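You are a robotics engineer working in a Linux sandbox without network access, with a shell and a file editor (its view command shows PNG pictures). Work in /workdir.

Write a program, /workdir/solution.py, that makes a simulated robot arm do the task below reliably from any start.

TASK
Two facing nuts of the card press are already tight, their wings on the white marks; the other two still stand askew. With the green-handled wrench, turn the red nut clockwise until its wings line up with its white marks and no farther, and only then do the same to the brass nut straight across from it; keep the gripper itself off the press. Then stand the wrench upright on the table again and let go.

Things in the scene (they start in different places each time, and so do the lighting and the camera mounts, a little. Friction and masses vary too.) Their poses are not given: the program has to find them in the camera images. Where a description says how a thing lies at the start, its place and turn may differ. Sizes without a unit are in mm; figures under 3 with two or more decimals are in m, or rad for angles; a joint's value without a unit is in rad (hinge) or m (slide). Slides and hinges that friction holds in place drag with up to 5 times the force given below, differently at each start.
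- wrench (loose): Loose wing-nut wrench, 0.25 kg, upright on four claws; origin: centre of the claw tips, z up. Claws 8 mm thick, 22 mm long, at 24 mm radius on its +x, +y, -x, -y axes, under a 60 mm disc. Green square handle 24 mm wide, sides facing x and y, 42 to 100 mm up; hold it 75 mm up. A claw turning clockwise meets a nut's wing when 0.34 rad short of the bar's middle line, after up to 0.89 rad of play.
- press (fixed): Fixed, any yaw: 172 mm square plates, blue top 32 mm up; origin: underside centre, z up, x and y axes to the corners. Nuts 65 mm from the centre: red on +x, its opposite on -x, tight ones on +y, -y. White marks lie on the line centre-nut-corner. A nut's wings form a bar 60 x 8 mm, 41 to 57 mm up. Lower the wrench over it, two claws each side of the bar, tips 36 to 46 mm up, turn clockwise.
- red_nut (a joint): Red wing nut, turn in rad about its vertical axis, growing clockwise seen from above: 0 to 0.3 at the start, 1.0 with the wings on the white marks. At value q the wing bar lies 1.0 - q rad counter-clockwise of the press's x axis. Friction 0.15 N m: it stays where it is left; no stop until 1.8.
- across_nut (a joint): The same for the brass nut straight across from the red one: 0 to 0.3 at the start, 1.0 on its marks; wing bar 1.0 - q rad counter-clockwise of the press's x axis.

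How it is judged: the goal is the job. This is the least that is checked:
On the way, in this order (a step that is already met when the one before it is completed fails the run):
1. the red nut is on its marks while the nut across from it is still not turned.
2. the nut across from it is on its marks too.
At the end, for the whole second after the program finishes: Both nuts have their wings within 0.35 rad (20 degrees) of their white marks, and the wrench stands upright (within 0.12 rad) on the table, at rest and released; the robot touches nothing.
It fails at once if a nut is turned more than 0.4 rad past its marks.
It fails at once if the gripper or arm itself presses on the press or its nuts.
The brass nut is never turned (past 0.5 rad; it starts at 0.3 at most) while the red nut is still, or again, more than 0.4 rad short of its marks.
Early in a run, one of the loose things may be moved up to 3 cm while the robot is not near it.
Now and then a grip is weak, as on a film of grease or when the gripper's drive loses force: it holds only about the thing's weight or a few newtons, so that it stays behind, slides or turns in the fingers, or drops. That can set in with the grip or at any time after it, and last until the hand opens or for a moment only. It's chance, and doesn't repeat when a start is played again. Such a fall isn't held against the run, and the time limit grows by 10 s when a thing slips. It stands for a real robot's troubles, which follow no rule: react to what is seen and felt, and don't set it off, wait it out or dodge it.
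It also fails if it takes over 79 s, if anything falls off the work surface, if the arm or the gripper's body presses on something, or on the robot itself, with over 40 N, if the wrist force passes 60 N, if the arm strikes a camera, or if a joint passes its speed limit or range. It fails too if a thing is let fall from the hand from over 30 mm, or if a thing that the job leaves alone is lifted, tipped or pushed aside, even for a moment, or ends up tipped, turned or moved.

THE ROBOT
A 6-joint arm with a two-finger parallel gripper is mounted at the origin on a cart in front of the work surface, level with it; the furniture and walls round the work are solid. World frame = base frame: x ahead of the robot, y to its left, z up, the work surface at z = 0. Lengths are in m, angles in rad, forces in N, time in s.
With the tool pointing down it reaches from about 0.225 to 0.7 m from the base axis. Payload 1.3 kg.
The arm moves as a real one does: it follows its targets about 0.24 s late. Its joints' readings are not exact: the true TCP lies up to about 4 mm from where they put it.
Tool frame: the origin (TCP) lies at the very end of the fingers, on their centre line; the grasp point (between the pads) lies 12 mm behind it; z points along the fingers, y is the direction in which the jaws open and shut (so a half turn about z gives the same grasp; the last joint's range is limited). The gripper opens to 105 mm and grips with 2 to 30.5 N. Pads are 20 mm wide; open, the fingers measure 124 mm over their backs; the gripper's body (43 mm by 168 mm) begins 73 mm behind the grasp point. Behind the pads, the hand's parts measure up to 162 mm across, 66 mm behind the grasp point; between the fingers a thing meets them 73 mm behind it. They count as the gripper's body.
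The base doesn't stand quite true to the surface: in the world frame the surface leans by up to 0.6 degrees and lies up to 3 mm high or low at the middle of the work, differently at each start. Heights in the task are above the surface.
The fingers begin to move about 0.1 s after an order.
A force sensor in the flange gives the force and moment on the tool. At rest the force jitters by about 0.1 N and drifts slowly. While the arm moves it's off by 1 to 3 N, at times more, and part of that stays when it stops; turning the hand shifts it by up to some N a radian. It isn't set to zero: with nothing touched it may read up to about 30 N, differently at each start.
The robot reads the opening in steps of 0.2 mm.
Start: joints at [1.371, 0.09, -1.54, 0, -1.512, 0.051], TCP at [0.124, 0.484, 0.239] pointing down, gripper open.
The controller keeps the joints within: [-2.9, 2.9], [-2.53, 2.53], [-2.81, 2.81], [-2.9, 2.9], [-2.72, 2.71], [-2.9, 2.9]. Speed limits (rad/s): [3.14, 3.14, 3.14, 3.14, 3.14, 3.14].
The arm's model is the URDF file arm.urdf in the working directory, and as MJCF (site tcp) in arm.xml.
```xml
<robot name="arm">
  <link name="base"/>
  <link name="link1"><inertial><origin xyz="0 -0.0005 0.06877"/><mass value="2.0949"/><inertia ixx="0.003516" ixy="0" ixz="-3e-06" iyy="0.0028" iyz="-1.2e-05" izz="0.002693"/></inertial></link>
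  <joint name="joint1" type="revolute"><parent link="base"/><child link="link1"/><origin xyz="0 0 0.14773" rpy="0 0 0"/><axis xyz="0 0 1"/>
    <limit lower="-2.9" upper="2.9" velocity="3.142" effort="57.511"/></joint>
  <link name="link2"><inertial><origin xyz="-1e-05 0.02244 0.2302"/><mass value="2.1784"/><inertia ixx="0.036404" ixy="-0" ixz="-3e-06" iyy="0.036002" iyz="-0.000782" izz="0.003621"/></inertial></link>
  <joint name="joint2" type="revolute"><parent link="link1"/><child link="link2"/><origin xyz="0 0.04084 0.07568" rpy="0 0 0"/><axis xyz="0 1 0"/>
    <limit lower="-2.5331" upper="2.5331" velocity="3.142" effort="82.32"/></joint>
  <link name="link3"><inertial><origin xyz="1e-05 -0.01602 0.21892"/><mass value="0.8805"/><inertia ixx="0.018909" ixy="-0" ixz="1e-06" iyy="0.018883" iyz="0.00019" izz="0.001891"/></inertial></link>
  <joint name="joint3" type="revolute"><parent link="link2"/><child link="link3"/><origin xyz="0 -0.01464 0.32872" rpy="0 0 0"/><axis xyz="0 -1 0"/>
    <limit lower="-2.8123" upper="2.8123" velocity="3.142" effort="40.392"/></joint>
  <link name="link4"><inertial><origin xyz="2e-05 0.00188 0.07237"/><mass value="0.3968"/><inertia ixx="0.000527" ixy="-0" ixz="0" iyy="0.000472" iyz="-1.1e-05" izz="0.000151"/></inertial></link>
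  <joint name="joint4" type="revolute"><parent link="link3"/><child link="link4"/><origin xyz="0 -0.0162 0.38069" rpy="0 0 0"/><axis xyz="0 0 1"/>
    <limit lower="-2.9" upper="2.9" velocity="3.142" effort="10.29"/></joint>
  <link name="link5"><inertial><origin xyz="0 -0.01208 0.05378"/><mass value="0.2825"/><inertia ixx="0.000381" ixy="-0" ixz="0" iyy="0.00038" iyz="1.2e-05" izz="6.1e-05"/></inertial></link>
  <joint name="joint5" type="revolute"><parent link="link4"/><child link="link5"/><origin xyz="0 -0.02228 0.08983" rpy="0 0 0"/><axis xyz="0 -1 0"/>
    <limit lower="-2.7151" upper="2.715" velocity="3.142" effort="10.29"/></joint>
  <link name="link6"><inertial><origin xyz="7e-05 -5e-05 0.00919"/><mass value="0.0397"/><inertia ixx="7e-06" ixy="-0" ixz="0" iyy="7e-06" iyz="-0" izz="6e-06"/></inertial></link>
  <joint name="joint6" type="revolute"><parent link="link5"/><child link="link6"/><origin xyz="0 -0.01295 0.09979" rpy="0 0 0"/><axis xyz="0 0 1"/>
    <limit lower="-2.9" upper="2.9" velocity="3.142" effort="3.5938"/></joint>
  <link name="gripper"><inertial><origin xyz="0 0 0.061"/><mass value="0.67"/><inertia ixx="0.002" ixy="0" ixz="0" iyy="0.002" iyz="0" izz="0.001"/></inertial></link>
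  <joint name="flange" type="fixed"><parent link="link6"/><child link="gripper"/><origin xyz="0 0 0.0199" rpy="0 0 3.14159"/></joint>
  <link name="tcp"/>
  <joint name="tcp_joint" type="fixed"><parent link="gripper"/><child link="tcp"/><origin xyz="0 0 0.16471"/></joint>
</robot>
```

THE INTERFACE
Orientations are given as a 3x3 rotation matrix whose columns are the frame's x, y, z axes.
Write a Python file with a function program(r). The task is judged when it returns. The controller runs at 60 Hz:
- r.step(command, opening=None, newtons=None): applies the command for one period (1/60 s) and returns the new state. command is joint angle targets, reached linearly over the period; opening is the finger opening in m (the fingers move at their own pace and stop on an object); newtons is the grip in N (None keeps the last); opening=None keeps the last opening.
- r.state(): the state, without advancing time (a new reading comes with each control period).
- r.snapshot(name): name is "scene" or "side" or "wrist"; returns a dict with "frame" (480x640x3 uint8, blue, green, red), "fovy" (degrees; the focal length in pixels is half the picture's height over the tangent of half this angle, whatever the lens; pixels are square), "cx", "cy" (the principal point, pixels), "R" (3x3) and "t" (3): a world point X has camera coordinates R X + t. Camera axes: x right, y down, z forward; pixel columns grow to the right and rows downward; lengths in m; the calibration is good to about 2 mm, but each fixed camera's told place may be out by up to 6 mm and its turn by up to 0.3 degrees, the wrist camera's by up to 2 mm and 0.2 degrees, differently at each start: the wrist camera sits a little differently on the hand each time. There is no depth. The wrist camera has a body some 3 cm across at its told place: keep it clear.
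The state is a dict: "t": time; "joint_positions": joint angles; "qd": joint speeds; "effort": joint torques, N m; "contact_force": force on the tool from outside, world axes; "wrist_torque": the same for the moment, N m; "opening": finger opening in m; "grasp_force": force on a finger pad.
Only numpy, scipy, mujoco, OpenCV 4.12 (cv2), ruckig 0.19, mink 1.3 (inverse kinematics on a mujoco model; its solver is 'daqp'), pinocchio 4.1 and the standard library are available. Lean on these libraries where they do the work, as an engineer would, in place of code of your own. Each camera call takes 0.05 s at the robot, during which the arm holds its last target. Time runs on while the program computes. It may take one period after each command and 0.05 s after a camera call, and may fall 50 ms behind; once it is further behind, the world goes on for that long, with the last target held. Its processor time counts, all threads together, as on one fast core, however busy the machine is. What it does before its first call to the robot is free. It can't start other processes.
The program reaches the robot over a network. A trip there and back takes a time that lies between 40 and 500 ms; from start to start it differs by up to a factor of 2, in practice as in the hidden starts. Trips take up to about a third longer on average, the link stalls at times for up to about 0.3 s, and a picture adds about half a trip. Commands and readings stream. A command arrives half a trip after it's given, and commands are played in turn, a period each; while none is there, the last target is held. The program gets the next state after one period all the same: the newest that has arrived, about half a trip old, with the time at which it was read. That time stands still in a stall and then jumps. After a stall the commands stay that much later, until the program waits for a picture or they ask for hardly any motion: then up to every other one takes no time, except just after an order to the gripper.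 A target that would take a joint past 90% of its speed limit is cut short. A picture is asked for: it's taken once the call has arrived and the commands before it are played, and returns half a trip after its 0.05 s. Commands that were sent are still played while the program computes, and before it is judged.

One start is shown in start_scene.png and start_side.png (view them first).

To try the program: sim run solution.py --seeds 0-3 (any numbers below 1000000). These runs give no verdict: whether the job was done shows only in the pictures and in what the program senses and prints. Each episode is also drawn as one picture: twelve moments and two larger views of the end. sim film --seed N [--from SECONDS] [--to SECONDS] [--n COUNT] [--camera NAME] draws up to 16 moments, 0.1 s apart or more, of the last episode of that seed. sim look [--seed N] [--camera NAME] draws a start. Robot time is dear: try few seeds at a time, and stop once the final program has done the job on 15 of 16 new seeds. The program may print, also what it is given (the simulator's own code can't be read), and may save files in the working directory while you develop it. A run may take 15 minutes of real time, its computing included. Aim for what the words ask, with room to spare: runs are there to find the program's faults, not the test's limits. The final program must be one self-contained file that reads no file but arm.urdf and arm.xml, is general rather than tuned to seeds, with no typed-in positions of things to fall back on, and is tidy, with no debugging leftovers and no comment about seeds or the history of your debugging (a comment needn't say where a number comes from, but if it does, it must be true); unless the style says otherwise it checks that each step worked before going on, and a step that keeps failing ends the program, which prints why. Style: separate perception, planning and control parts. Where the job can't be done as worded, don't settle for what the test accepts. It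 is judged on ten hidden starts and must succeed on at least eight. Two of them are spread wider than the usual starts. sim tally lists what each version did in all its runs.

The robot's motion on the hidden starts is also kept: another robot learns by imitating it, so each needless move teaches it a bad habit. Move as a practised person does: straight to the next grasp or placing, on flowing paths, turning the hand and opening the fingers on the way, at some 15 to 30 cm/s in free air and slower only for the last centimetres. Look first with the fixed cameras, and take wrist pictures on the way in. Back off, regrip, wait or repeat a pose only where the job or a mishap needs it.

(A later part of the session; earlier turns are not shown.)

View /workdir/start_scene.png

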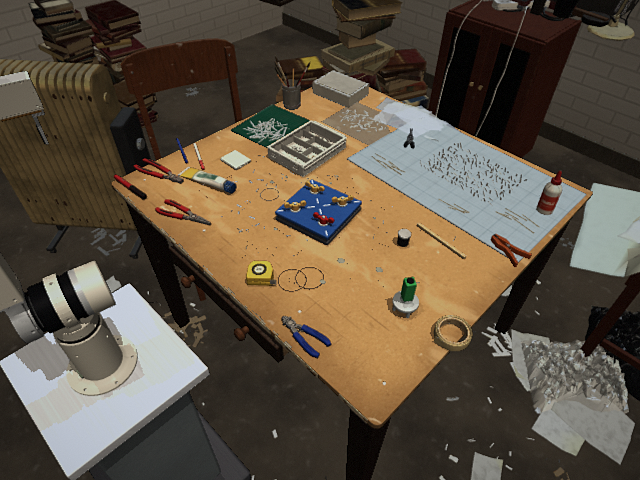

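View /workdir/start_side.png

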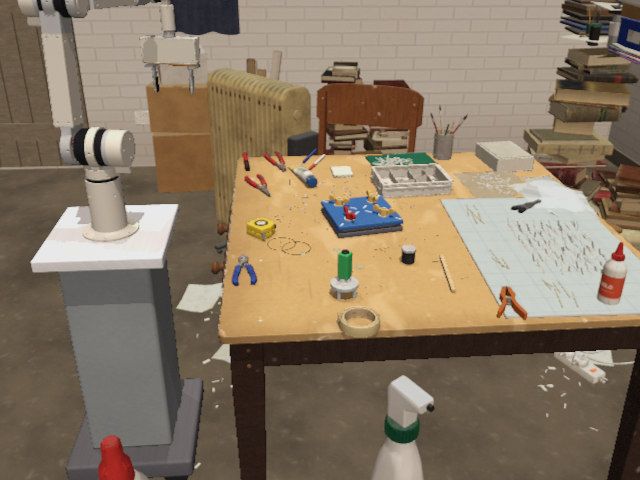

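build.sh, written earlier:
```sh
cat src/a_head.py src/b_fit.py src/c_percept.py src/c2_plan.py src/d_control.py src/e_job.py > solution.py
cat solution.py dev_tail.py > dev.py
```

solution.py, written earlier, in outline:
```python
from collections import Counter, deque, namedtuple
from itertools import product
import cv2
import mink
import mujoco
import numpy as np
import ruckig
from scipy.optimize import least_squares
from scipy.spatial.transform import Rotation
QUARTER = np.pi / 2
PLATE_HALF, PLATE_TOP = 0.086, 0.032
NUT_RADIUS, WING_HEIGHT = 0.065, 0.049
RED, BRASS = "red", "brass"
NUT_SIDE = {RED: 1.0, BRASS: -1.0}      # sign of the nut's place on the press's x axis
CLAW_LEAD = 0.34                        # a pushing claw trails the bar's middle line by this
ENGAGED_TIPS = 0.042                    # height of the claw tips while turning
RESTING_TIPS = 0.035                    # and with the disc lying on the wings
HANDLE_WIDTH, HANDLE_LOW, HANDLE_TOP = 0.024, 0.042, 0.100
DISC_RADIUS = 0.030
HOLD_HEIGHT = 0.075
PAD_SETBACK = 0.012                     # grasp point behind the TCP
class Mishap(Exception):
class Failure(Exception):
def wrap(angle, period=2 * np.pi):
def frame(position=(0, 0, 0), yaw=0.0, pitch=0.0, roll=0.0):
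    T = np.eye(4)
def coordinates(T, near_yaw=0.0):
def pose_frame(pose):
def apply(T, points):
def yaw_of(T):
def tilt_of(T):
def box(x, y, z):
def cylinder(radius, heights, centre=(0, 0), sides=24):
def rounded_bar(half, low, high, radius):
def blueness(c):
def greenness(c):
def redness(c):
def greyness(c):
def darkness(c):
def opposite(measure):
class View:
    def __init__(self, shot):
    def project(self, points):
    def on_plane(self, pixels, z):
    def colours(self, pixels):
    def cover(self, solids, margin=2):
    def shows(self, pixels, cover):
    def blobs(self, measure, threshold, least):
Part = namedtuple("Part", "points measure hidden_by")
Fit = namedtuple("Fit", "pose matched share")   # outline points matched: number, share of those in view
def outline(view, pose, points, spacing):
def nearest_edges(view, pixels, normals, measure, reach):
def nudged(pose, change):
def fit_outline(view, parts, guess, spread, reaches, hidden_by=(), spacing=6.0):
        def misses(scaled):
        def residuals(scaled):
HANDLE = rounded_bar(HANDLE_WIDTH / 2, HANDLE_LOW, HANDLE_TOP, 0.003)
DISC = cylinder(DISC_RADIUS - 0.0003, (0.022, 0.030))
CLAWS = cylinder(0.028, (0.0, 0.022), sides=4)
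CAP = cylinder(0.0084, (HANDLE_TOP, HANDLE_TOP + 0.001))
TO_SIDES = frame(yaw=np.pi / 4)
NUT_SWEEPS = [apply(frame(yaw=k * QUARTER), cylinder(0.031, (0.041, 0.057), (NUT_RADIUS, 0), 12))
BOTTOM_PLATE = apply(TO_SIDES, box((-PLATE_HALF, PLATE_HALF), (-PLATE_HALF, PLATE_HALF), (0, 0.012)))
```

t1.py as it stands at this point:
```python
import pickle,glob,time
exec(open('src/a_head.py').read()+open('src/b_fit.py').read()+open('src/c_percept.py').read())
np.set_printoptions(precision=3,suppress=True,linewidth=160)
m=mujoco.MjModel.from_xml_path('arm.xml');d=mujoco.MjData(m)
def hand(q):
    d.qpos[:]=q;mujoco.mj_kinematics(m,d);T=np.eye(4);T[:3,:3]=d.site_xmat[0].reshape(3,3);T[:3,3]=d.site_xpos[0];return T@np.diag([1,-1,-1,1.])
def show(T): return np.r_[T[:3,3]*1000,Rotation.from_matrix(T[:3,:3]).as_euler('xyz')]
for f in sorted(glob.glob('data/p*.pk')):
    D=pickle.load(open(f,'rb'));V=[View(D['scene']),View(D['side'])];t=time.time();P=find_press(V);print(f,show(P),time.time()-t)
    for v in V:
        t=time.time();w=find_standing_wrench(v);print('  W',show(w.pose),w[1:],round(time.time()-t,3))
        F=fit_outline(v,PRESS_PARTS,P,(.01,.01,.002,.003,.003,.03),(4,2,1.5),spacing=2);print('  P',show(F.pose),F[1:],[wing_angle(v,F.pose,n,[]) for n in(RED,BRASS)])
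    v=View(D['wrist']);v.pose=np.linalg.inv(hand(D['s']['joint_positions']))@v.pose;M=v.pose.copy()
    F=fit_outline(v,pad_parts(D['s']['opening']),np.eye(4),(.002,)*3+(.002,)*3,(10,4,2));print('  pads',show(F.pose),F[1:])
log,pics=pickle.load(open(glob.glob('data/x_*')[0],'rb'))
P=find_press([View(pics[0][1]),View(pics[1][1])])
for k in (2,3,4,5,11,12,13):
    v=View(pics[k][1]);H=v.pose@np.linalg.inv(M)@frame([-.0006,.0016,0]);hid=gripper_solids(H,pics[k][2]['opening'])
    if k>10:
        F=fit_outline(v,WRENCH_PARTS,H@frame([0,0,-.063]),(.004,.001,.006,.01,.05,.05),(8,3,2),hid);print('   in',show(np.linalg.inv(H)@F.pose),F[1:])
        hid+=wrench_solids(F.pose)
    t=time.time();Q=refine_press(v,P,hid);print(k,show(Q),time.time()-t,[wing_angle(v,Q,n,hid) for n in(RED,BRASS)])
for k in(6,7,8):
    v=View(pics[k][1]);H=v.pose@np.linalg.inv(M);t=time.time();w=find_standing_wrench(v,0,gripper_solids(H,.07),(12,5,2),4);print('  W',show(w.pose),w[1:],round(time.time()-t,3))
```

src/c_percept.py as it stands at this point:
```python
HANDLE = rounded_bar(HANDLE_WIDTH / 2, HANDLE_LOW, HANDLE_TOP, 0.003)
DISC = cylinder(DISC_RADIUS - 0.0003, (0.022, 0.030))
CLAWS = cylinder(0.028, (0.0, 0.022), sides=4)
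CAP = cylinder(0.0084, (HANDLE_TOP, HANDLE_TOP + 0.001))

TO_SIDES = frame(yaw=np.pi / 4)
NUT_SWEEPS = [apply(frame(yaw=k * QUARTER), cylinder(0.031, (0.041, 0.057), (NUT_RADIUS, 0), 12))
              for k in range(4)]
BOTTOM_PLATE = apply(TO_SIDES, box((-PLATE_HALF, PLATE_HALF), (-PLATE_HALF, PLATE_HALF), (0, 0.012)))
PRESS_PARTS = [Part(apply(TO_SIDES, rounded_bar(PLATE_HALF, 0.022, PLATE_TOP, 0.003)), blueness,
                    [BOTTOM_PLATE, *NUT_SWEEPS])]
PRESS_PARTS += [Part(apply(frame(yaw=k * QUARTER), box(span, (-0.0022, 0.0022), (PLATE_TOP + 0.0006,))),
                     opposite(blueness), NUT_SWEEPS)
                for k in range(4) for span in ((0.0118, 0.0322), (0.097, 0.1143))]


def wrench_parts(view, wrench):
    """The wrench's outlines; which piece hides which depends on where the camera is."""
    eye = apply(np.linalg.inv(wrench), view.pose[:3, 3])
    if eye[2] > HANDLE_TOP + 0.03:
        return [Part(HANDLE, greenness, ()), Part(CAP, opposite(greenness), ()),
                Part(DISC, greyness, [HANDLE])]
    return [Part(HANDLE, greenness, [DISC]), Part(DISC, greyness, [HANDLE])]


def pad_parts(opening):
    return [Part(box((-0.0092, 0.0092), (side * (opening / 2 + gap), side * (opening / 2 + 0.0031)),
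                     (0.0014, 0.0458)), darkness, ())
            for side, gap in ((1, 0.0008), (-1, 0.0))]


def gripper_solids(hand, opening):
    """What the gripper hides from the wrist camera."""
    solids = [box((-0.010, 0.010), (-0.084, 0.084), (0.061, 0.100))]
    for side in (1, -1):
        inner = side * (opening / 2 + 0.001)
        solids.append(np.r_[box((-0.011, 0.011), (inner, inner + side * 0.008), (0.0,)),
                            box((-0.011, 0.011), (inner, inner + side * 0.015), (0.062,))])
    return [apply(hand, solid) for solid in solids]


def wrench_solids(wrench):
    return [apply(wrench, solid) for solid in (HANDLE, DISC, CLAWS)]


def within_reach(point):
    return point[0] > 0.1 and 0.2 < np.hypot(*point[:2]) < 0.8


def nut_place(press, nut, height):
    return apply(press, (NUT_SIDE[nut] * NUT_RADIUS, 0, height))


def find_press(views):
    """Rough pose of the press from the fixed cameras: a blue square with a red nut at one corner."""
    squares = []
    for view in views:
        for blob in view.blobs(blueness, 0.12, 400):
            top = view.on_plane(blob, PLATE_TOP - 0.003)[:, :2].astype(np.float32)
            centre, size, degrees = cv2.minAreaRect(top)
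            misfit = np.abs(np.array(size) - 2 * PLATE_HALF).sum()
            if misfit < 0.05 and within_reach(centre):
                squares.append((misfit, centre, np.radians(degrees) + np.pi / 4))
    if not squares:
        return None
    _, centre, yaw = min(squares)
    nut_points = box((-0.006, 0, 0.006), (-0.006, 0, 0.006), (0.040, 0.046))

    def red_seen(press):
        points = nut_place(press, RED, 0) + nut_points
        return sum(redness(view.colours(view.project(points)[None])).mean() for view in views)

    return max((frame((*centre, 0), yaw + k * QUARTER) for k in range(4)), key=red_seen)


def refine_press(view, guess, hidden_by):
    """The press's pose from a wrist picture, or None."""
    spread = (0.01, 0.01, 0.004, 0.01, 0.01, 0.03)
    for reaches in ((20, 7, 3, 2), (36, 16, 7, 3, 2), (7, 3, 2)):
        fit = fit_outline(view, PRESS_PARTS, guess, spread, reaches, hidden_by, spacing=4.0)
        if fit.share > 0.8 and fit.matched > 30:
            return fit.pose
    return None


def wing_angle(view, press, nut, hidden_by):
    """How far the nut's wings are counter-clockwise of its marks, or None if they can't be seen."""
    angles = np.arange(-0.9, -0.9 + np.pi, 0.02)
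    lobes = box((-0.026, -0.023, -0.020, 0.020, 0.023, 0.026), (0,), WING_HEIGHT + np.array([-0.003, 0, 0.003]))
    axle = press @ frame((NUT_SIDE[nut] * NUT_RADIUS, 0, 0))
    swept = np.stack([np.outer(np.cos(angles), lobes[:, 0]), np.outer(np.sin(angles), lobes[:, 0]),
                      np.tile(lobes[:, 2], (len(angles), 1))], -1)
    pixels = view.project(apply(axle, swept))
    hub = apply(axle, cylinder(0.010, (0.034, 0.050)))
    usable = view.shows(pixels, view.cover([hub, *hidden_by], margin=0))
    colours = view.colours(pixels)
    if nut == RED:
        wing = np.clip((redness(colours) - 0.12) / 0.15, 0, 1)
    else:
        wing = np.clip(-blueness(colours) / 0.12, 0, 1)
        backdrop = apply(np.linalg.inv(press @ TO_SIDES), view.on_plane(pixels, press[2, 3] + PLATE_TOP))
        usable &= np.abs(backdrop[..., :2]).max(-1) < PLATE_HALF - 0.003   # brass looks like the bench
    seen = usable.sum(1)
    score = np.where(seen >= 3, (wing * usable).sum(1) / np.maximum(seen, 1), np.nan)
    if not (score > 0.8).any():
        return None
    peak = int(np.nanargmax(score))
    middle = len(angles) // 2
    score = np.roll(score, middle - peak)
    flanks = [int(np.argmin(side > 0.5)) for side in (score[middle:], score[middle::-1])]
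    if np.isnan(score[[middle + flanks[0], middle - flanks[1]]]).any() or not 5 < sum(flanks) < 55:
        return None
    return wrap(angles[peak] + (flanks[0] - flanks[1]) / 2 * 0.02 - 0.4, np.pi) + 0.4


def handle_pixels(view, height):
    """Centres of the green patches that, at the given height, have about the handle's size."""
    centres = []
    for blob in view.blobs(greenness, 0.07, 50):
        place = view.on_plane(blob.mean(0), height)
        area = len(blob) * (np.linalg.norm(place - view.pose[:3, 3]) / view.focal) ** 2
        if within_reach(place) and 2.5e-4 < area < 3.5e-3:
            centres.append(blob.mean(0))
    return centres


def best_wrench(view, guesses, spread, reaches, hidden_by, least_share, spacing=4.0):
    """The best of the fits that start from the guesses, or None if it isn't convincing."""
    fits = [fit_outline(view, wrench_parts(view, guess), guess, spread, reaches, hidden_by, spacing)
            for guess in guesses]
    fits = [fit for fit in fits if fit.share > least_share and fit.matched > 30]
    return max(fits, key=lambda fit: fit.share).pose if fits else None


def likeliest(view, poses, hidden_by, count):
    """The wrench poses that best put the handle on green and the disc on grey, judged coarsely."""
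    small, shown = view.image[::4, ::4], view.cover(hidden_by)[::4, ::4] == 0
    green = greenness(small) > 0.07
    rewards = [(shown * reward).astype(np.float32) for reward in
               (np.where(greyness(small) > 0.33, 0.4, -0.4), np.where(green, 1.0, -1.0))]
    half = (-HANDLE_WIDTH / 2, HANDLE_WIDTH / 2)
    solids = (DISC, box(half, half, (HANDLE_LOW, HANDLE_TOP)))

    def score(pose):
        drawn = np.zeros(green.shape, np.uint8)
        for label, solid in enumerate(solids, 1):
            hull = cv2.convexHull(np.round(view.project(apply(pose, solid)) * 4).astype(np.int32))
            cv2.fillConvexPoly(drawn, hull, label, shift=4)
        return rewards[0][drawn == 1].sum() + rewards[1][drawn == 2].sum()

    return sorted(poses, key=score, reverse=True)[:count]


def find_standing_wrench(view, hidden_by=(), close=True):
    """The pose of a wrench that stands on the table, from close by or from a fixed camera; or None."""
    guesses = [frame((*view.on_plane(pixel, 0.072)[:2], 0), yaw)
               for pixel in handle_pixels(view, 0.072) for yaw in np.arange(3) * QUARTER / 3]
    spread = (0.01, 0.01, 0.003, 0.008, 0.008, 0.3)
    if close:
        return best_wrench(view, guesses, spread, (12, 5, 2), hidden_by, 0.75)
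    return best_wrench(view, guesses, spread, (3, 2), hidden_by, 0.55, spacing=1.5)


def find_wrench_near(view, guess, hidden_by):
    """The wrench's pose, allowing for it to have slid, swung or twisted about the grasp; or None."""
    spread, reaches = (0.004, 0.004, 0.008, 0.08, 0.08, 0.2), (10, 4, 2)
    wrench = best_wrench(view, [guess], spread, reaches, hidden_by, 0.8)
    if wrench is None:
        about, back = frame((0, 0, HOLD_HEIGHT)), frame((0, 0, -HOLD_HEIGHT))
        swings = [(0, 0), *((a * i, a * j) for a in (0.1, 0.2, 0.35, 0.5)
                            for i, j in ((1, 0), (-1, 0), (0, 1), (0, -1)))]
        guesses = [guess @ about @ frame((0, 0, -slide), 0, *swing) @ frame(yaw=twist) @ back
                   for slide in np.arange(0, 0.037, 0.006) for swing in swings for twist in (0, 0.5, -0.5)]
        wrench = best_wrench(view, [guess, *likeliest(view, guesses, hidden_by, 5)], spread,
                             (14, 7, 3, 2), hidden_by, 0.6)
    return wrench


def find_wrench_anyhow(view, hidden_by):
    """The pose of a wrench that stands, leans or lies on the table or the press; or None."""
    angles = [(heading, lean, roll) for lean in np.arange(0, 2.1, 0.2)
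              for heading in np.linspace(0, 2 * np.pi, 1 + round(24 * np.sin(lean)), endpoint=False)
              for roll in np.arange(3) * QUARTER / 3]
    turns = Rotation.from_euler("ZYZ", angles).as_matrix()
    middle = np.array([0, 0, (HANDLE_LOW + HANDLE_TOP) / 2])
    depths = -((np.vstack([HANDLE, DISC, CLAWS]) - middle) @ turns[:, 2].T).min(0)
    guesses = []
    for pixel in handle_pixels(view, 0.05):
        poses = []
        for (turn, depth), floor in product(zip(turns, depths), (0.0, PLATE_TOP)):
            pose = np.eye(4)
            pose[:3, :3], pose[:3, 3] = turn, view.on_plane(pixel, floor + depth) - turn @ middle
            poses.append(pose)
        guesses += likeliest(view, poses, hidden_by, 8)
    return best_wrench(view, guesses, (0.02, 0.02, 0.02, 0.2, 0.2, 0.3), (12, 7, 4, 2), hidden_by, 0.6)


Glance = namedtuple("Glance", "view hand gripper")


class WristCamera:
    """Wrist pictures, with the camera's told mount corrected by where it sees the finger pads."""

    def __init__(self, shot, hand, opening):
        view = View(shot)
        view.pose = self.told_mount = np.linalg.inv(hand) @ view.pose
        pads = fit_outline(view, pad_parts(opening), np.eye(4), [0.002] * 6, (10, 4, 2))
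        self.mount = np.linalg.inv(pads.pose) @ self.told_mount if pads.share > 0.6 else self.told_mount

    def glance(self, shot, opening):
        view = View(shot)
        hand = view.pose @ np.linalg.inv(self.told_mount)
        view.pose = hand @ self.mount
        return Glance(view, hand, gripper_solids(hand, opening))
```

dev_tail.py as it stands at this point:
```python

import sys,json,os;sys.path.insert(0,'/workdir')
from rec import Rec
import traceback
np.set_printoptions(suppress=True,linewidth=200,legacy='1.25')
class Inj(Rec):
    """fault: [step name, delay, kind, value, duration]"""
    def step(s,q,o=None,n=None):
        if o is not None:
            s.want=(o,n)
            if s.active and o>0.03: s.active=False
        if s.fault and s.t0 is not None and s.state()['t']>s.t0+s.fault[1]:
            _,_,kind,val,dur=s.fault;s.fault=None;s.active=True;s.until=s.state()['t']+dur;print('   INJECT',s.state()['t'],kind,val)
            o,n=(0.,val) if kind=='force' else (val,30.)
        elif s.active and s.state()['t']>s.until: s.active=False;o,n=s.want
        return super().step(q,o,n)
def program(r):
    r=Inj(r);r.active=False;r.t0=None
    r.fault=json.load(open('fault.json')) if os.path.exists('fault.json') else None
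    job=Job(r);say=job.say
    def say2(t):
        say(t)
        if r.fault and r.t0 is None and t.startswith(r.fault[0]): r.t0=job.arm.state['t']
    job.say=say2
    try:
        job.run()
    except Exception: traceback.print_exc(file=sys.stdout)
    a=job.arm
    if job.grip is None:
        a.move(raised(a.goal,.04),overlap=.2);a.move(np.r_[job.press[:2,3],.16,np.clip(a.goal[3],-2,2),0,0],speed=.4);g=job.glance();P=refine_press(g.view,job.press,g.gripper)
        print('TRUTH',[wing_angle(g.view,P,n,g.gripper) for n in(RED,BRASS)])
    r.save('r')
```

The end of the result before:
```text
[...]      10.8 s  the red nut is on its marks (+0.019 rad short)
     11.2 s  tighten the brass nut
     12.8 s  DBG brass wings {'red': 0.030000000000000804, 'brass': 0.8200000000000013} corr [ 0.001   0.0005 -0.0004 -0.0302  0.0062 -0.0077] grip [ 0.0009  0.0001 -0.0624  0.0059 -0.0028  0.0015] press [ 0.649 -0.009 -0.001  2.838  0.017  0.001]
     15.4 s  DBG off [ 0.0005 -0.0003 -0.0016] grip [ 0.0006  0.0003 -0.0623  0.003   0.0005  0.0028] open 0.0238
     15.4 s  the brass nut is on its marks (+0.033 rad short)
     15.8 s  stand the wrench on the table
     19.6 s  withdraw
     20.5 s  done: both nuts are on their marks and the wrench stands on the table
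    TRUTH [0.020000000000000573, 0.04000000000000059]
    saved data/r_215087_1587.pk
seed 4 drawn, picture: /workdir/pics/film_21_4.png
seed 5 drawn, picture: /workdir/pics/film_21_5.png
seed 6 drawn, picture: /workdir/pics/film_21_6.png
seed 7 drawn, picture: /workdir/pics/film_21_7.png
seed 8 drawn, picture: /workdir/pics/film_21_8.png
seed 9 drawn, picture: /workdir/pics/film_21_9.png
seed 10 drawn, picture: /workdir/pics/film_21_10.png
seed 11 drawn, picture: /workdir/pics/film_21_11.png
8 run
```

```bash
cd /workdir; cat > t2.py <<'E'
import pickle,glob,time,sys
import solution as S
from solution import *
np.set_printoptions(precision=3,suppress=True,linewidth=200,legacy='1.25')
m=mujoco.MjModel.from_xml_path('arm.xml');d=mujoco.MjData(m)
def hand(q):
    d.qpos[:]=q;mujoco.mj_kinematics(m,d);T=np.eye(4);T[:3,:3]=d.site_xmat[0].reshape(3,3);T[:3,3]=d.site_xpos[0];return T@np.diag([1,-1,-1,1.])
fo=S.fit_outline;L=[]
def f2(*a,**k):
    r=fo(*a,**k);L.append((round(r.share,2),r.matched));return r
S.fit_outline=f2
def sh():
    x=list(L);L.clear();return x
if __name__=='__main__':
  for f in sorted(glob.glob('data/r_*.pk')):
    log,pics=pickle.load(open(f,'rb'))
    if len(pics)<9: continue
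    cam=WristCamera(pics[0][1],hand(pics[0][2]['joint_positions']),pics[0][2]['opening']);print(f,'pads',sh())
    V=[View(p[1]) for p in pics[1:3]];P=find_press(V)
    g=cam.glance(pics[-1][1],.07);T=refine_press(g.view,P,g.gripper);sh()
    print('  coarse',[None if (Q:=find_press([v])) is None else np.r_[(Q-T)[:2,3]*1000,wrap(yaw_of(Q)-yaw_of(T))] for v in V],(P-T)[:2,3]*1000)
    [find_standing_wrench(v,close=False) for v in V];print('  far wrench',sh())
    g=cam.glance(pics[3][1],.07);find_standing_wrench(g.view,g.gripper);print('  near',sh())
    for k in range(4,8):
        g=cam.glance(pics[k][1],.024);W=find_wrench_near(g.view,g.hand@NOMINAL_GRIP,g.gripper)
        if W is None: continue
        hid=g.gripper+wrench_solids(W);P=refine_press(g.view,P,hid)
        if P is None: P=T;print('  none',sh());continue
        print('  ',k,sh(),coordinates(P)-coordinates(T),np.array([wing_angle(g.view,P,n,hid) for n in(RED,BRASS)],float))
E
python t2.py
```

```text
data/r_214761_1398.pk pads [(0.96, 102)]
  coarse [array([-3.361, -3.897,  0.   ]), array([ -0.713, -22.419,  -0.007])] [-3.361 -3.897]
  far wrench [(0.21, 16), (0.24, 19), (0.15, 12), (0.79, 74), (0.77, 72), (0.79, 74), (0.79, 72), (0.77, 70), (0.77, 70)]
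  near [(0.89, 119), (0.59, 80), (0.88, 116)]
   4 [(0.89, 108), (1.0, 195)] [-0.     0.     0.    -0.    -0.002 -0.001] [0.95 0.87]
   5 [(0.94, 114), (1.0, 278)] [-0.    -0.     0.    -0.    -0.002 -0.002] [nan 0.9]
   6 [(0.88, 106), (0.98, 196)] [-0.    -0.    -0.     0.    -0.001 -0.002] [0.03 0.88]
   7 [(0.9, 109), (1.0, 56)] [-0.    -0.    -0.001 -0.001  0.    -0.004] [nan nan]
data/r_214762_1399.pk pads [(0.98, 105)]
  coarse [array([ 0.157,  3.101, -0.005]), array([-4.629,  0.451,  0.007])] [0.157 3.101]
  far wrench [(0.21, 16), (0.21, 16), (0.13, 10), (0.81, 74), (0.81, 74), (0.77, 71), (0.12, 8), (0.1, 7), (0.09, 6), (0.73, 66), (0.74, 68), (0.75, 69)]
  near [(0.85, 127), (0.59, 86), (0.98, 143)]
   4 [(0.93, 112), (1.0, 188)] [-0.    -0.     0.    -0.     0.     0.001] [0.74 0.83]
   5 [(0.95, 113), (1.0, 275)] [-0.    -0.     0.    -0.001  0.001 -0.001] [ nan 0.86]
   6 [(0.92, 111), (1.0, 205)] [-0. -0. -0. -0.  0. -0.] [0.05 0.83]
   7 [(0.94, 113), (1.0, 60)] [-0.    -0.    -0.     0.     0.003 -0.   ] [nan nan]
data/r_214762_1400.pk pads [(0.97, 104)]
  coarse [array([-8.579, -5.525,  0.011]), array([ -2.27 , -29.83 ,   0.008])] [-8.579 -5.525]
  far wrench [(0.19, 15), (0.23, 18), (0.19, 15), (0.69, 72), (0.7, 74), (0.68, 71), (0.76, 78), (0.77, 78), (0.69, 70)]
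  near [(0.99, 142), (0.99, 141), (0.64, 94)]
   4 [(0.94, 110), (1.0, 170)] [-0.     0.    -0.    -0.    -0.001  0.001] [0.91 0.8 ]
   5 [(0.93, 109), (1.0, 277)] [-0.001 -0.    -0.001 -0.    -0.002 -0.002] [ nan 0.83]
   6 [(0.93, 110), (1.0, 204)] [ 0.     0.     0.    -0.    -0.003 -0.002] [0.06 0.8 ]
   7 [(0.93, 109), (1.0, 59)] [-0.001 -0.001  0.001  0.     0.003 -0.   ] [nan nan]
data/r_215049_1546.pk pads [(0.94, 101)]
  coarse [array([0.999, 6.203, 0.003]), array([ 2.377,  2.986, -0.003])] [0.999 6.203]
  far wrench [(0.24, 17), (0.29, 21), (0.14, 10), (0.87, 84), (0.84, 82), (0.86, 83), (0.8, 76), (0.8, 75), (0.79, 75)]
  near [(0.95, 139), (0.6, 88), (0.96, 140)]
   4 [(0.91, 112), (1.0, 214)] [-0. -0. -0.  0. -0. -0.] [0.98 0.93]
   5 [(0.91, 112), (1.0, 54)] [-0.    -0.    -0.     0.    -0.001 -0.   ] [nan nan]
   6 [(0.87, 107), (1.0, 192)] [-0.     0.     0.     0.     0.001  0.001] [0.   0.95]
   7 [(0.93, 114), (0.99, 279)] [-0.    -0.     0.    -0.001  0.001  0.002] [0.02  nan]
data/r_215050_1540.pk pads [(0.95, 100)]
  coarse [array([-7.042, -2.009, -0.001]), array([-8.751,  3.214,  0.012])] [-7.042 -2.009]
  far wrench [(0.18, 14), (0.18, 14), (0.12, 10), (0.72, 73), (0.73, 76), (0.74, 74), (0.71, 71), (0.7, 71), (0.62, 63)]
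  near [(0.95, 133), (0.96, 135), (0.67, 95)]
   4 [(0.92, 108), (1.0, 182)] [-0. -0.  0. -0. -0.  0.] [0.88 0.84]
   5 [(0.91, 106), (1.0, 57)] [-0.    -0.001  0.    -0.    -0.003 -0.001] [nan nan]
   6 [(0.88, 103), (1.0, 203)] [-0.     0.    -0.     0.     0.002  0.002] [0.02  nan]
   7 [(0.91, 106), (1.0, 277)] [-0.001 -0.    -0.    -0.001  0.002  0.001] [0.03  nan]
data/r_215050_1543.pk pads [(0.95, 99)]
  coarse [array([-7.457,  3.195,  0.01 ]), array([-6.884,  2.383, -0.   ])] [-6.884  2.383]
  far wrench [(0.19, 14), (0.25, 18), (0.14, 10), (0.15, 12), (0.15, 12), (0.22, 17), (0.89, 89), (0.86, 89), (0.89, 91), (0.12, 8), (0.35, 24), (0.23, 16), (0.68, 67), (0.7, 69), (0.71, 69)]
  near [(0.61, 90), (0.93, 136), (0.9, 132)]
   4 [(0.87, 104), (1.0, 233)] [-0.    -0.     0.001 -0.    -0.001 -0.   ] [0.72  nan]
   5 [(0.89, 107), (1.0, 200)] [-0.    -0.     0.001 -0.001 -0.     0.001] [ nan 0.72]
   6 [(0.88, 105), (0.99, 191)] [-0.     0.    -0.     0.     0.001  0.001] [0.02  nan]
   7 [(0.95, 115), (1.0, 277)] [-0.001 -0.    -0.001 -0.     0.001  0.   ] [0.04  nan]
data/r_215052_1544.pk pads [(0.95, 102)]
  coarse [array([-5.019, -0.001, -0.   ]), array([-8.581,  8.433,  0.045])] [-8.581  8.433]
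  far wrench [(0.17, 13), (0.14, 11), (0.19, 15), (0.83, 85), (0.75, 77), (0.75, 76), (0.69, 69), (0.72, 72), (0.7, 70)]
  near [(0.54, 76), (0.94, 136), (0.82, 122)]
   4 [(0.93, 113), (1.0, 214)] [ 0.    -0.     0.    -0.    -0.002  0.001] [0.69 0.76]
   5 [(0.93, 112), (1.0, 54)] [-0.    -0.001  0.    -0.    -0.004  0.002] [nan nan]
   6 [(0.84, 102), (1.0, 203)] [-0.     0.    -0.     0.     0.001  0.002] [0.01  nan]
   7 [(0.88, 105), (1.0, 280)] [-0.    -0.    -0.    -0.     0.002  0.001] [0.03  nan]
data/r_215080_1579.pk pads [(0.96, 102)]
  coarse [array([ 2.02 ,  6.453, -0.008]), None] [2.02  6.453]
  far wrench [(0.79, 75), (0.85, 82), (0.8, 78), (0.21, 15), (0.16, 11), (0.17, 12), (0.83, 76), (0.83, 76), (0.77, 71)]
  near [(0.56, 69), (0.9, 111), (0.9, 112)]
   4 [(0.93, 112), (1.0, 239)] [-0.     0.     0.    -0.    -0.001 -0.001] [0.96 0.78]
   5 [(0.93, 112), (1.0, 203)] [-0.    -0.     0.001 -0.001 -0.001  0.   ] [ nan 0.78]
   6 [(0.84, 101), (1.0, 187)] [-0.     0.    -0.    -0.     0.001 -0.001] [0.01  nan]
   7 [(0.9, 107), (1.0, 279)] [-0.001  0.    -0.    -0.     0.    -0.   ] [0.03  nan]
data/r_215087_1587.pk pads [(0.82, 86)]
  coarse [array([-16.868,  -8.277,   0.007]), None] [-16.868  -8.277]
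  far wrench [(0.22, 17), (0.17, 13), (0.24, 19), (0.8, 78), (0.79, 79), (0.83, 81), (0.26, 18), (0.26, 18), (0.27, 19), (0.8, 78), (0.79, 77), (0.81, 79)]
  near [(1.0, 143), (0.65, 93), (0.89, 128)]
   4 [(0.95, 118), (0.23, 39), (0.84, 136)] [-0.     0.     0.    -0.004 -0.01   0.012] [0.79 0.84]
   5 [(0.94, 117), (1.0, 279)] [-0.001 -0.001  0.001 -0.002 -0.002 -0.001] [ nan 0.86]
   6 [(0.91, 113), (0.93, 185)] [ 0.    -0.002 -0.     0.011  0.003  0.004] [0.03 0.82]
   7 [(0.95, 118), (1.0, 56)] [-0.001 -0.001 -0.    -0.001  0.004  0.001] [nan nan]
data/r_215090_1573.pk pads [(0.95, 102)]
  coarse [array([ 1.122, -4.508,  0.005]), array([ -2.794, -14.331,   0.004])] [ 1.122 -4.508]
  far wrench [(0.85, 82), (0.87, 85), (0.86, 83), (0.2, 14), (0.12, 8), (0.2, 14), (0.79, 81), (0.78, 80), (0.79, 81)]
  near [(0.93, 132), (0.58, 83), (0.94, 134)]
   4 [(0.91, 111), (1.0, 175)] [-0.     0.    -0.    -0.001 -0.002  0.   ] [0.8  0.82]
   5 [(0.96, 118), (1.0, 279)] [-0.001 -0.    -0.    -0.001 -0.002 -0.   ] [ nan 0.84]
   6 [(0.91, 112), (1.0, 198)] [ 0.    -0.001  0.     0.002  0.001 -0.001] [0.03 0.81]
   7 [(0.97, 118), (1.0, 54)] [-0.    -0.001  0.    -0.001  0.001 -0.001] [nan nan]
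data/r_215090_1576.pk pads [(0.94, 101)]
  coarse [array([-7.156,  2.207, -0.005]), array([-11.296,   0.111,  -0.015])] [-11.296   0.111]
  far wrench [(0.19, 15), (0.18, 14), (0.06, 5), (0.9, 86), (0.89, 85), (0.91, 88), (0.15, 10), (0.11, 8), (0.17, 12), (0.7, 65), (0.7, 65), (0.72, 66)]
  near [(0.9, 128), (0.59, 85), (0.9, 130)]
   4 [(0.92, 114), (1.0, 193)] [-0.     0.001 -0.    -0.002 -0.005 -0.003] [0.9  0.78]
   5 [(0.94, 116), (1.0, 276)] [-0.001 -0.    -0.    -0.001 -0.004 -0.002] [nan 0.8]
   6 [(0.89, 110), (1.0, 198)] [-0.    -0.001 -0.     0.003 -0.002 -0.003] [0.02 0.78]
   7 [(0.94, 116), (1.0, 56)] [-0.001 -0.001 -0.    -0.001 -0.001 -0.002] [nan nan]
```

```bash
cd /workdir; python - <<'E'
p='src/c_percept.py';s=open(p).read()
a=s.index("    spread = (0.01, 0.01, 0.004, 0.01");b=s.index("def wing_angle")
s=s[:a]+'''    def fit_from(start, reaches):
        return fit_outline(view, PRESS_PARTS, start, (0.01, 0.01, 0.004, 0.01, 0.01, 0.03), reaches,
                           hidden_by, spacing=4.0)

    fits = []
    for shift in ((0, 0), (1, 0), (-1, 0), (0, 1), (0, -1), (1, 1), (-1, -1), (1, -1), (-1, 1)):
        rough = fit_from(guess @ frame((*np.multiply(shift, 0.016), 0)), (26, 12))
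        fits.append(fit_from(rough.pose, (5, 2)))
        if fits[-1].share > 0.94:
            break
    best = max(fits, key=lambda fit: fit.share * (fit.matched > 30))
    return best.pose if best.share > 0.8 and best.matched > 30 else None


'''+s[b:]
s=s.replace('''    squares = []
    for view in views:
''','''    squares = []
    for rank, view in enumerate(views):   # the first view is the steeper one, and is preferred
''').replace("squares.append((misfit, centre","squares.append((misfit + 0.015 * rank, centre")
s=s.replace("spread, (12, 5, 2), hidden_by, 0.75)","spread, (12, 6, 3, 2), hidden_by, 0.72)")
open(p,'w').write(s)
p='dev_tail.py';s=open(p).read()
s=s.replace("    r.fault=json.load(open('fault.json')) if os.path.exists('fault.json') else None\n","""    r.fault=None
    for f in sorted(os.listdir('faults')):
        try: os.rename('faults/'+f,'used/'+f);r.fault=json.load(open('used/'+f));print('FAULT',r.fault);break
        except OSError: pass
""")
open(p,'w').write(s)
E
mkdir -p faults used; cat > mkf.py <<'E'
import sys,json
for i,a in enumerate(sys.argv[1:]):
    n,d,k,v,u=a.split(',');json.dump([n,float(d),k,float(v),float(u)],open('faults/%d.json'%i,'w'))
E
sh build.sh; python t2.py | grep -A8 1587; python mkf.py "DBG red,1.6,force,2,99" "tighten the red,1.3,open,0.032,0.4" "tighten the brass,1.0,open,0.032,0.4" "stand the,1.2,open,0.032,0.4"; sim run dev.py --seeds 12-15
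```

```text
data/r_215087_1587.pk pads [(0.82, 86)]
  coarse [array([-16.87 ,  -8.271,   0.007]), None] [-16.87   -8.271]
  far wrench [(0.22, 17), (0.17, 13), (0.24, 19), (0.8, 78), (0.79, 79), (0.83, 81), (0.26, 18), (0.26, 18), (0.27, 19), (0.8, 78), (0.79, 77), (0.81, 79)]
  near [(1.0, 143), (0.66, 95), (0.98, 141)]
   4 [(0.95, 118), (0.26, 46), (0.98, 162)] [ 0.    -0.001 -0.002 -0.002 -0.007  0.008] [0.83 0.84]
   5 [(0.94, 117), (1.0, 280), (1.0, 279)] [-0.001 -0.001  0.001 -0.002 -0.003 -0.001] [ nan 0.86]
   6 [(0.91, 113), (0.96, 191), (0.93, 185), (0.94, 185), (0.93, 185), (0.95, 187), (0.93, 185), (0.95, 187), (0.93, 185), (0.94, 185), (0.93, 185), (0.73, 142), (0.93, 185), (0.78, 156), (0.93, 185), (0.1, 20), (0.71, 144), (0.16, 26), (0.18, 31)] [ 0.    -0.002 -0.     0.011  0.003  0.005] [0.03 0.82]
   7 [(0.95, 118), (0.98, 55), (1.0, 56)] [-0.001 -0.001 -0.    -0.001  0.005  0.001] [nan nan]
data/r_215090_1573.pk pads [(0.95, 102)]
seed 12: ran (41.79 s, 1.1 s of it while the program computed)
  peaks (forces smoothed over 0.04 s; joint_speed as a share of its limit): {'wrist_N': 7.77, 'joint_speed': 0.39}
  printed:
    FAULT ['tighten the red', 1.3, 'open', 0.032, 0.4]
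      0.0 s  look over the bench
      0.4 s  pick up the wrench
      4.1 s  DBG wrench [ 0.507  -0.1751  0.002   0.4484 -0.0136 -0.01  ] corr [-0.0154  0.0078  0.0047 -0.0256 -0.0055 -0.0069] grasp [ 0.506 -0.175  0.065  0.448 -0.014 -0.01 ]
      5.8 s  tighten the red nut
       INJECT 7.0583 open 0.032
      7.3 s  mishap: the grip failed, or the wrench met something, on the way
      8.4 s  find the wrench
      9.2 s  pick up the wrench
     11.3 s  DBG wrench [ 0.5299 -0.104   0.0385  1.4721  1.3108  2.7532] corr [ 0.0002 -0.0034 -0.0004  0.0059  0.0179  0.0139] grasp [ 0.549 -0.164  0.017 -1.225  0.609  0.119]
     13.9 s  stand the wrench on the table
     18.9 s  pick up the wrench
     21.9 s  DBG wrench [ 0.5102 -0.1759  0.0018 -1.284  -0.0072  0.016 ] corr [ 0.0006 -0.0004 -0.0002 -0.0042 -0.0072  0.016 ] grasp [ 0.509 -0.176  0.065 -1.284 -0.007  0.016]
     23.5 s  tighten the red nut
     25.4 s  DBG red wings {'red': 0.9900000000000017, 'brass': 0.7200000000000012} corr [-0.0004 -0.0002 -0.0008  0.1278  0.0035 -0.0008] grip [ 0.0005 -0.     -0.0622  0.002  -0.0048 -0.0007] press [ 0.554  0.099  0.003 -1.744  0.003  0.017]
     28.4 s  DBG off [ 0.0001  0.0009 -0.002 ] grip [ 0.0006 -0.0001 -0.0622  0.0041 -0.0057 -0.0012] open 0.0238
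     28.4 s  the red nut is on its marks (+0.025 rad short)
     28.8 s  tighten the brass nut
     30.4 s  DBG brass wings {'red': 0.020000000000000573, 'brass': 0.7200000000000012} corr [-0.0002  0.0006 -0.0005  0.0028  0.0007  0.0036] grip [ 0.0006 -0.     -0.0621  0.0018 -0.0049 -0.0008] press [ 0.553  0.1    0.002 -1.744  0.005  0.017]
     33.0 s  DBG off [ 0.0001  0.0008 -0.0021] grip [ 0.0005 -0.0001 -0.0623  0.0042 -0.0051 -0.0013] open 0.0238
     33.0 s  the brass nut is on its marks (+0.022 rad short)
     33.4 s  stand the wrench on the table
     37.4 s  withdraw
     38.4 s  done: both nuts are on their marks and the wrench stands on the table
    TRUTH [0.020000000000000573, 0.020000000000000573]
    saved data/r_215216_1716.pk
seed 13: ran (29.19 s, 0.14 s of it while the program computed)
  peaks (forces smoothed over 0.04 s; joint_speed as a share of its limit): {'wrist_N': 8.9, 'joint_speed': 0.44}
  printed:
    FAULT ['DBG red', 1.6, 'force', 2.0, 99.0]
      0.0 s  look over the bench
      0.4 s  pick up the wrench
      4.2 s  DBG wrench [ 0.581  -0.2536  0.0004  0.807  -0.0075 -0.0017] corr [-0.0053 -0.0308  0.0017  0.2731 -0.005   0.0001] grasp [ 0.581 -0.254  0.063  0.807 -0.008 -0.002]
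      6.0 s  tighten the red nut
      8.0 s  DBG red wings {'red': 0.8500000000000015, 'brass': 0.9600000000000014} corr [ 0.0093  0.0038  0.0008  0.0053 -0.0061  0.002 ] grip [-0.0002  0.0003 -0.0621 -0.0026 -0.0004  0.0023] press [ 0.714 -0.01   0.002 -1.605  0.005  0.006]
       INJECT 9.6417 force 2.0
     10.4 s  the grip is weak, or the wrench has moved in the fingers
     10.4 s  DBG off [-0.      0.0001 -0.0003] grip [-0.0001 -0.0002 -0.0621  0.3336 -0.0076 -0.0065] open 0.0308
     10.4 s  mishap: the red nut stopped 0.81 rad short of its marks
     10.5 s  the grip is weak, or the wrench has moved in the fingers
     10.5 s  put the wrench down to take it anew
     11.2 s  pick up the wrench
     11.8 s  DBG wrench [ 0.7113 -0.0752  0.0364 -0.4107 -0.0053  0.003 ] corr [-0.0012  0.0004  0.0852  0.3927 -0.005  -0.001 ] grasp [ 0.711 -0.075  0.099 -0.411 -0.005  0.003]
     13.2 s  tighten the red nut
     15.2 s  DBG off [-0.     -0.0012 -0.0008] grip [ 0.0018 -0.0001 -0.063   0.0186 -0.0189 -0.0029] open 0.0238
     15.2 s  the red nut is on its marks (+0.039 rad short)
     15.6 s  tighten the brass nut
     17.3 s  DBG brass wings {'red': 0.020000000000000573, 'brass': 0.9800000000000019} corr [ 0.0005  0.0003  0.0005  0.0073 -0.0031  0.008 ] grip [ 0.0017 -0.0001 -0.0632  0.0108 -0.0193 -0.0021] press [ 0.714 -0.01   0.001 -1.605  0.006  0.006]
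     20.1 s  DBG off [ 0.      0.0007 -0.003 ] grip [ 0.0022 -0.0002 -0.063   0.0204 -0.0236 -0.0043] open 0.0241
     20.1 s  the brass nut is on its marks (+0.032 rad short)
     20.5 s  stand the wrench on the table
     24.7 s  withdraw
     25.7 s  done: both nuts are on their marks and the wrench stands on the table
    TRUTH [0.030000000000000804, 0.010000000000000786]
    saved data/r_215205_1718.pk
seed 14: ran (36.03 s, 1.34 s of it while the program computed)
  peaks (forces smoothed over 0.04 s; joint_speed as a share of its limit): {'wrist_N': 4.4, 'joint_speed': 0.75}
  printed:
    FAULT ['stand the', 1.2, 'open', 0.032, 0.4]
      0.0 s  look over the bench
      0.3 s  pick up the wrench
      4.2 s  DBG wrench [ 0.5674 -0.2965  0.0014  1.3752  0.     -0.0126] corr [ 0.0204 -0.015   0.0032 -0.1356  0.0014 -0.0059] grasp [ 0.567 -0.296  0.064  1.375  0.    -0.013]
      5.7 s  tighten the red nut
      8.3 s  DBG red wings {'red': 0.9300000000000016, 'brass': 0.8000000000000013} corr [ 0.003  -0.0071  0.0005  0.0678 -0.0109 -0.0107] grip [ 0.0004  0.0002 -0.0622  0.0057 -0.0001  0.0024] press [ 0.609  0.034  0.002  2.298  0.007 -0.012]
     11.0 s  DBG off [ 0.     -0.     -0.0004] grip [ 0.0003  0.0003 -0.0619  0.0065  0.0019  0.0031] open 0.0238
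     11.0 s  the red nut is on its marks (+0.028 rad short)
     11.4 s  tighten the brass nut
     13.0 s  DBG brass wings {'red': 0.030000000000000804, 'brass': 0.8000000000000013} corr [ 0.0002  0.0003  0.0002 -0.0179  0.0008  0.    ] grip [ 0.0003  0.0002 -0.0621  0.005   0.001   0.0019] press [ 0.609  0.033  0.002  2.298  0.009 -0.012]
     15.5 s  DBG off [ 0.0002 -0.0002 -0.    ] grip [ 0.0003  0.0003 -0.0619  0.0016  0.0019  0.0028] open 0.0238
     15.5 s  the brass nut is on its marks (+0.024 rad short)
     15.9 s  stand the wrench on the table
       INJECT 17.0667 open 0.032
     17.2 s  mishap: the grip failed, or the wrench met something, on the way
     18.2 s  find the wrench
     18.9 s  pick up the wrench
     20.9 s  DBG wrench [ 0.551  -0.192   0.0372  0.7084  1.3203  3.1107] corr [-0.0011 -0.0026  0.0004 -0.0176 -0.0056  0.0155] grasp [ 0.505 -0.234  0.016  0.746 -0.771 -0.011]
     23.2 s  stand the wrench on the table
     23.4 s  mishap: the grip failed in lifting
     23.8 s  the grip is weak, or the wrench has moved in the fingers
     23.8 s  put the wrench down to take it anew
     24.7 s  pick up the wrench
     25.2 s  DBG wrench [ 0.5507 -0.1935  0.0375 -2.4479 -1.3189 -3.0914] corr [-0.0443 -0.0413  0.0612  0.0086 -0.0012 -0.0068] grasp [ 0.505 -0.235  0.016  0.754 -0.772 -0.017]
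     26.1 s  stand the wrench on the table
     31.3 s  withdraw
     32.2 s  done: both nuts are on their marks and the wrench stands on the table
    TRUTH [0.020000000000000573, 0.010000000000000786]
    saved data/r_215217_1720.pk
seed 15: stopped at 21.44 s: the program stopped with an error, or used up its computing time (21.44 s, 1.37 s of it while the program computed)
  peaks (forces smoothed over 0.04 s; joint_speed as a share of its limit): {'wrist_N': 6.59, 'joint_speed': 0.49}
  printed:
    Traceback (most recent call last):
      File "/workdir/dev.py", line 1191, in program
        print('TRUTH',[wing_angle(g.view,P,n,g.gripper) for n in(RED,BRASS)])
                       ~~~~~~~~~~^^^^^^^^^^^^^^^^^^^^^^
      File "/workdir/dev.py", line 347, in wing_angle
        axle = press @ frame((NUT_SIDE[nut] * NUT_RADIUS, 0, 0))
               ~~~~~~^~~~~~~~~~~~~~~~~~~~~~~~~~~~~~~~~~~~~~~~~~~
    ValueError: matmul: Input operand 0 does not have enough dimensions (has 0, gufunc core with signature (n?,k),(k,m?)->(n?,m?) requires 1)
    FAULT ['tighten the brass', 1.0, 'open', 0.032, 0.4]
      0.0 s  look over the bench
      0.3 s  pick up the wrench
      4.0 s  DBG wrench [ 0.5195 -0.198  -0.0037  0.0294 -0.0129 -0.0027] corr [ 0.0023 -0.     -0.002  -0.0513  0.0076 -0.0096] grasp [ 0.519 -0.198  0.059  1.6    0.003 -0.013]
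      5.5 s  mishap: the grip on the handle is not firm
      6.6 s  find the wrench
      7.9 s  pick up the wrench
      9.2 s  DBG wrench [ 0.5194 -0.1742 -0.0028  0.7934 -0.0114 -0.0027] corr [-0.0003  0.0002 -0.0008 -0.0039  0.0001  0.0008] grasp [ 0.519 -0.175  0.06   0.793 -0.011 -0.003]
     10.7 s  tighten the red nut
     12.8 s  mishap: the press is not recognised in the wrist picture
     13.2 s  tighten the red nut
     13.6 s  DBG red wings {'red': 0.9000000000000014, 'brass': 0.85} corr [ 0.0054  0.0049  0.001   0.0489 -0.0125  0.0093] grip [-0.0001  0.0002 -0.0614  0.0111 -0.0005  0.0029] press [ 0.653  0.066  0.002 -2.858  0.011 -0.01 ]
     16.3 s  DBG off [ 0.0006  0.0003 -0.0009] grip [ 0.0004  0.0002 -0.0618  0.0065 -0.0096  0.0028] open 0.0238
     16.3 s  the red nut is on its marks (+0.020 rad short)
     16.7 s  tighten the brass nut
       INJECT 17.75 open 0.032
     17.9 s  mishap: the grip failed, or the wrench met something, on the way
     19.0 s  find the wrench
     19.7 s  pick up the wrench
    Traceback (most recent call last):
      File "/workdir/dev.py", line 1186, in program
        job.run()
        ~~~~~~~^^
      File "/workdir/dev.py", line 1140, in run
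        step()
        ~~~~^^
      File "/workdir/dev.py", line 992, in pick_up
        grasp = plan(arm.goal)
      File "/workdir/dev.py", line 989, in plan
        raise Failure("the wrench lies where the hand can't take it safely")
    program.Failure: the wrench lies where the hand can't take it safely
seed 12 drawn, picture: /workdir/pics/film_25_12.png
seed 13 drawn, picture: /workdir/pics/film_25_13.png
seed 14 drawn, picture: /workdir/pics/film_25_14.png
seed 15 drawn, picture: /workdir/pics/film_25_15.png
4 run
```

```bash
cd /workdir; sed -i "s/^    if job.grip is None:$/    r.save('r') if not job.finished else None\n    if job.finished:/; s/^    r.save('r')$/        r.save('r')/" dev_tail.py; tail -8 dev_tail.py; wc -l solution.py; sim film --seed 15 --from 2.5 --to 7 --n 16 --camera wrist; sim film --seed 15 --from 17.5 --to 19.7 --n 8 --camera wrist
```

View /workdir/pics/film_25_15.png

```text
        job.run()
    except Exception: traceback.print_exc(file=sys.stdout)
    a=job.arm
    r.save('r') if not job.finished else None
    if job.finished:
        a.move(raised(a.goal,.04),overlap=.2);a.move(np.r_[job.press[:2,3],.16,np.clip(a.goal[3],-2,2),0,0],speed=.4);g=job.glance();P=refine_press(g.view,job.press,g.gripper)
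        print('TRUTH',[wing_angle(g.view,P,n,g.gripper) for n in(RED,BRASS)])
        r.save('r')
1157 solution.py
picture: /workdir/pics/part_1_15.png
picture: /workdir/pics/part_2_15.png
```

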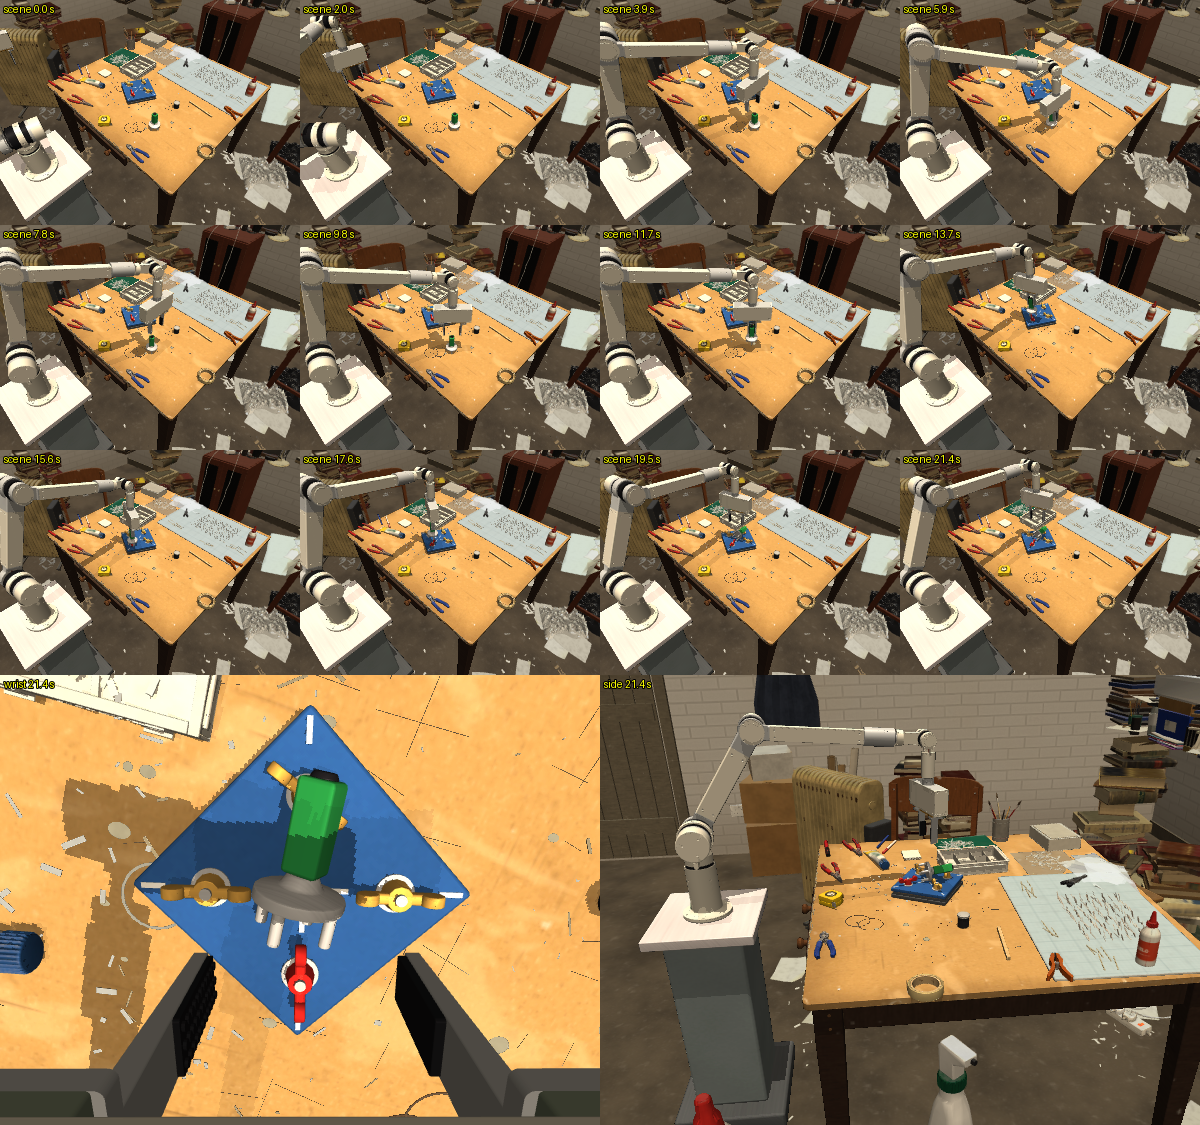

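View /workdir/pics/part_1_15.png

```bash
cd /workdir; wc -l src/*; grep -n "^def \|^class " solution.py | awk -F'[ (:]' '{print $3}' | sort | uniq -d
```

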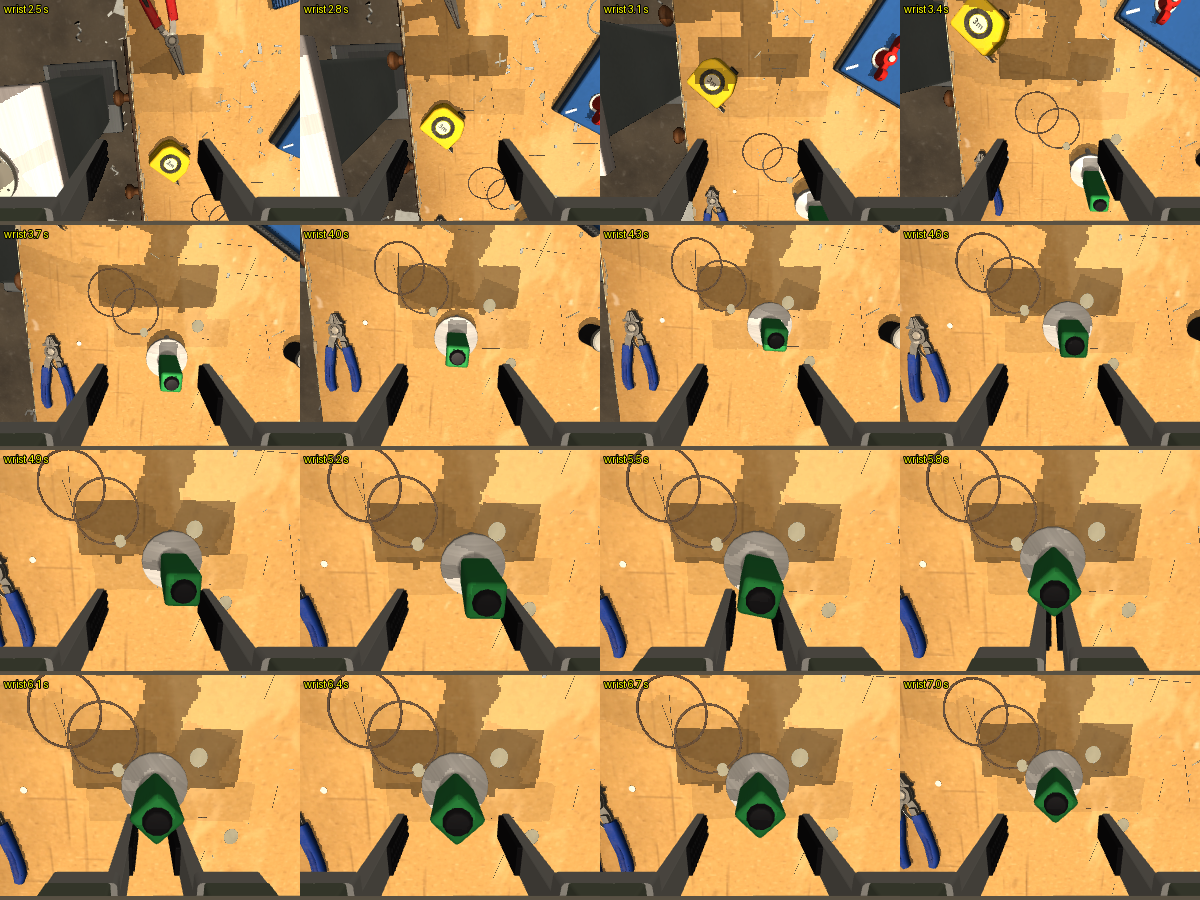

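```text
   95 src/a_head.py
  156 src/b_fit.py
  157 src/c2_plan.py
  222 src/c_percept.py
  137 src/d_control.py
  390 src/e_job.py
 1157 total
```

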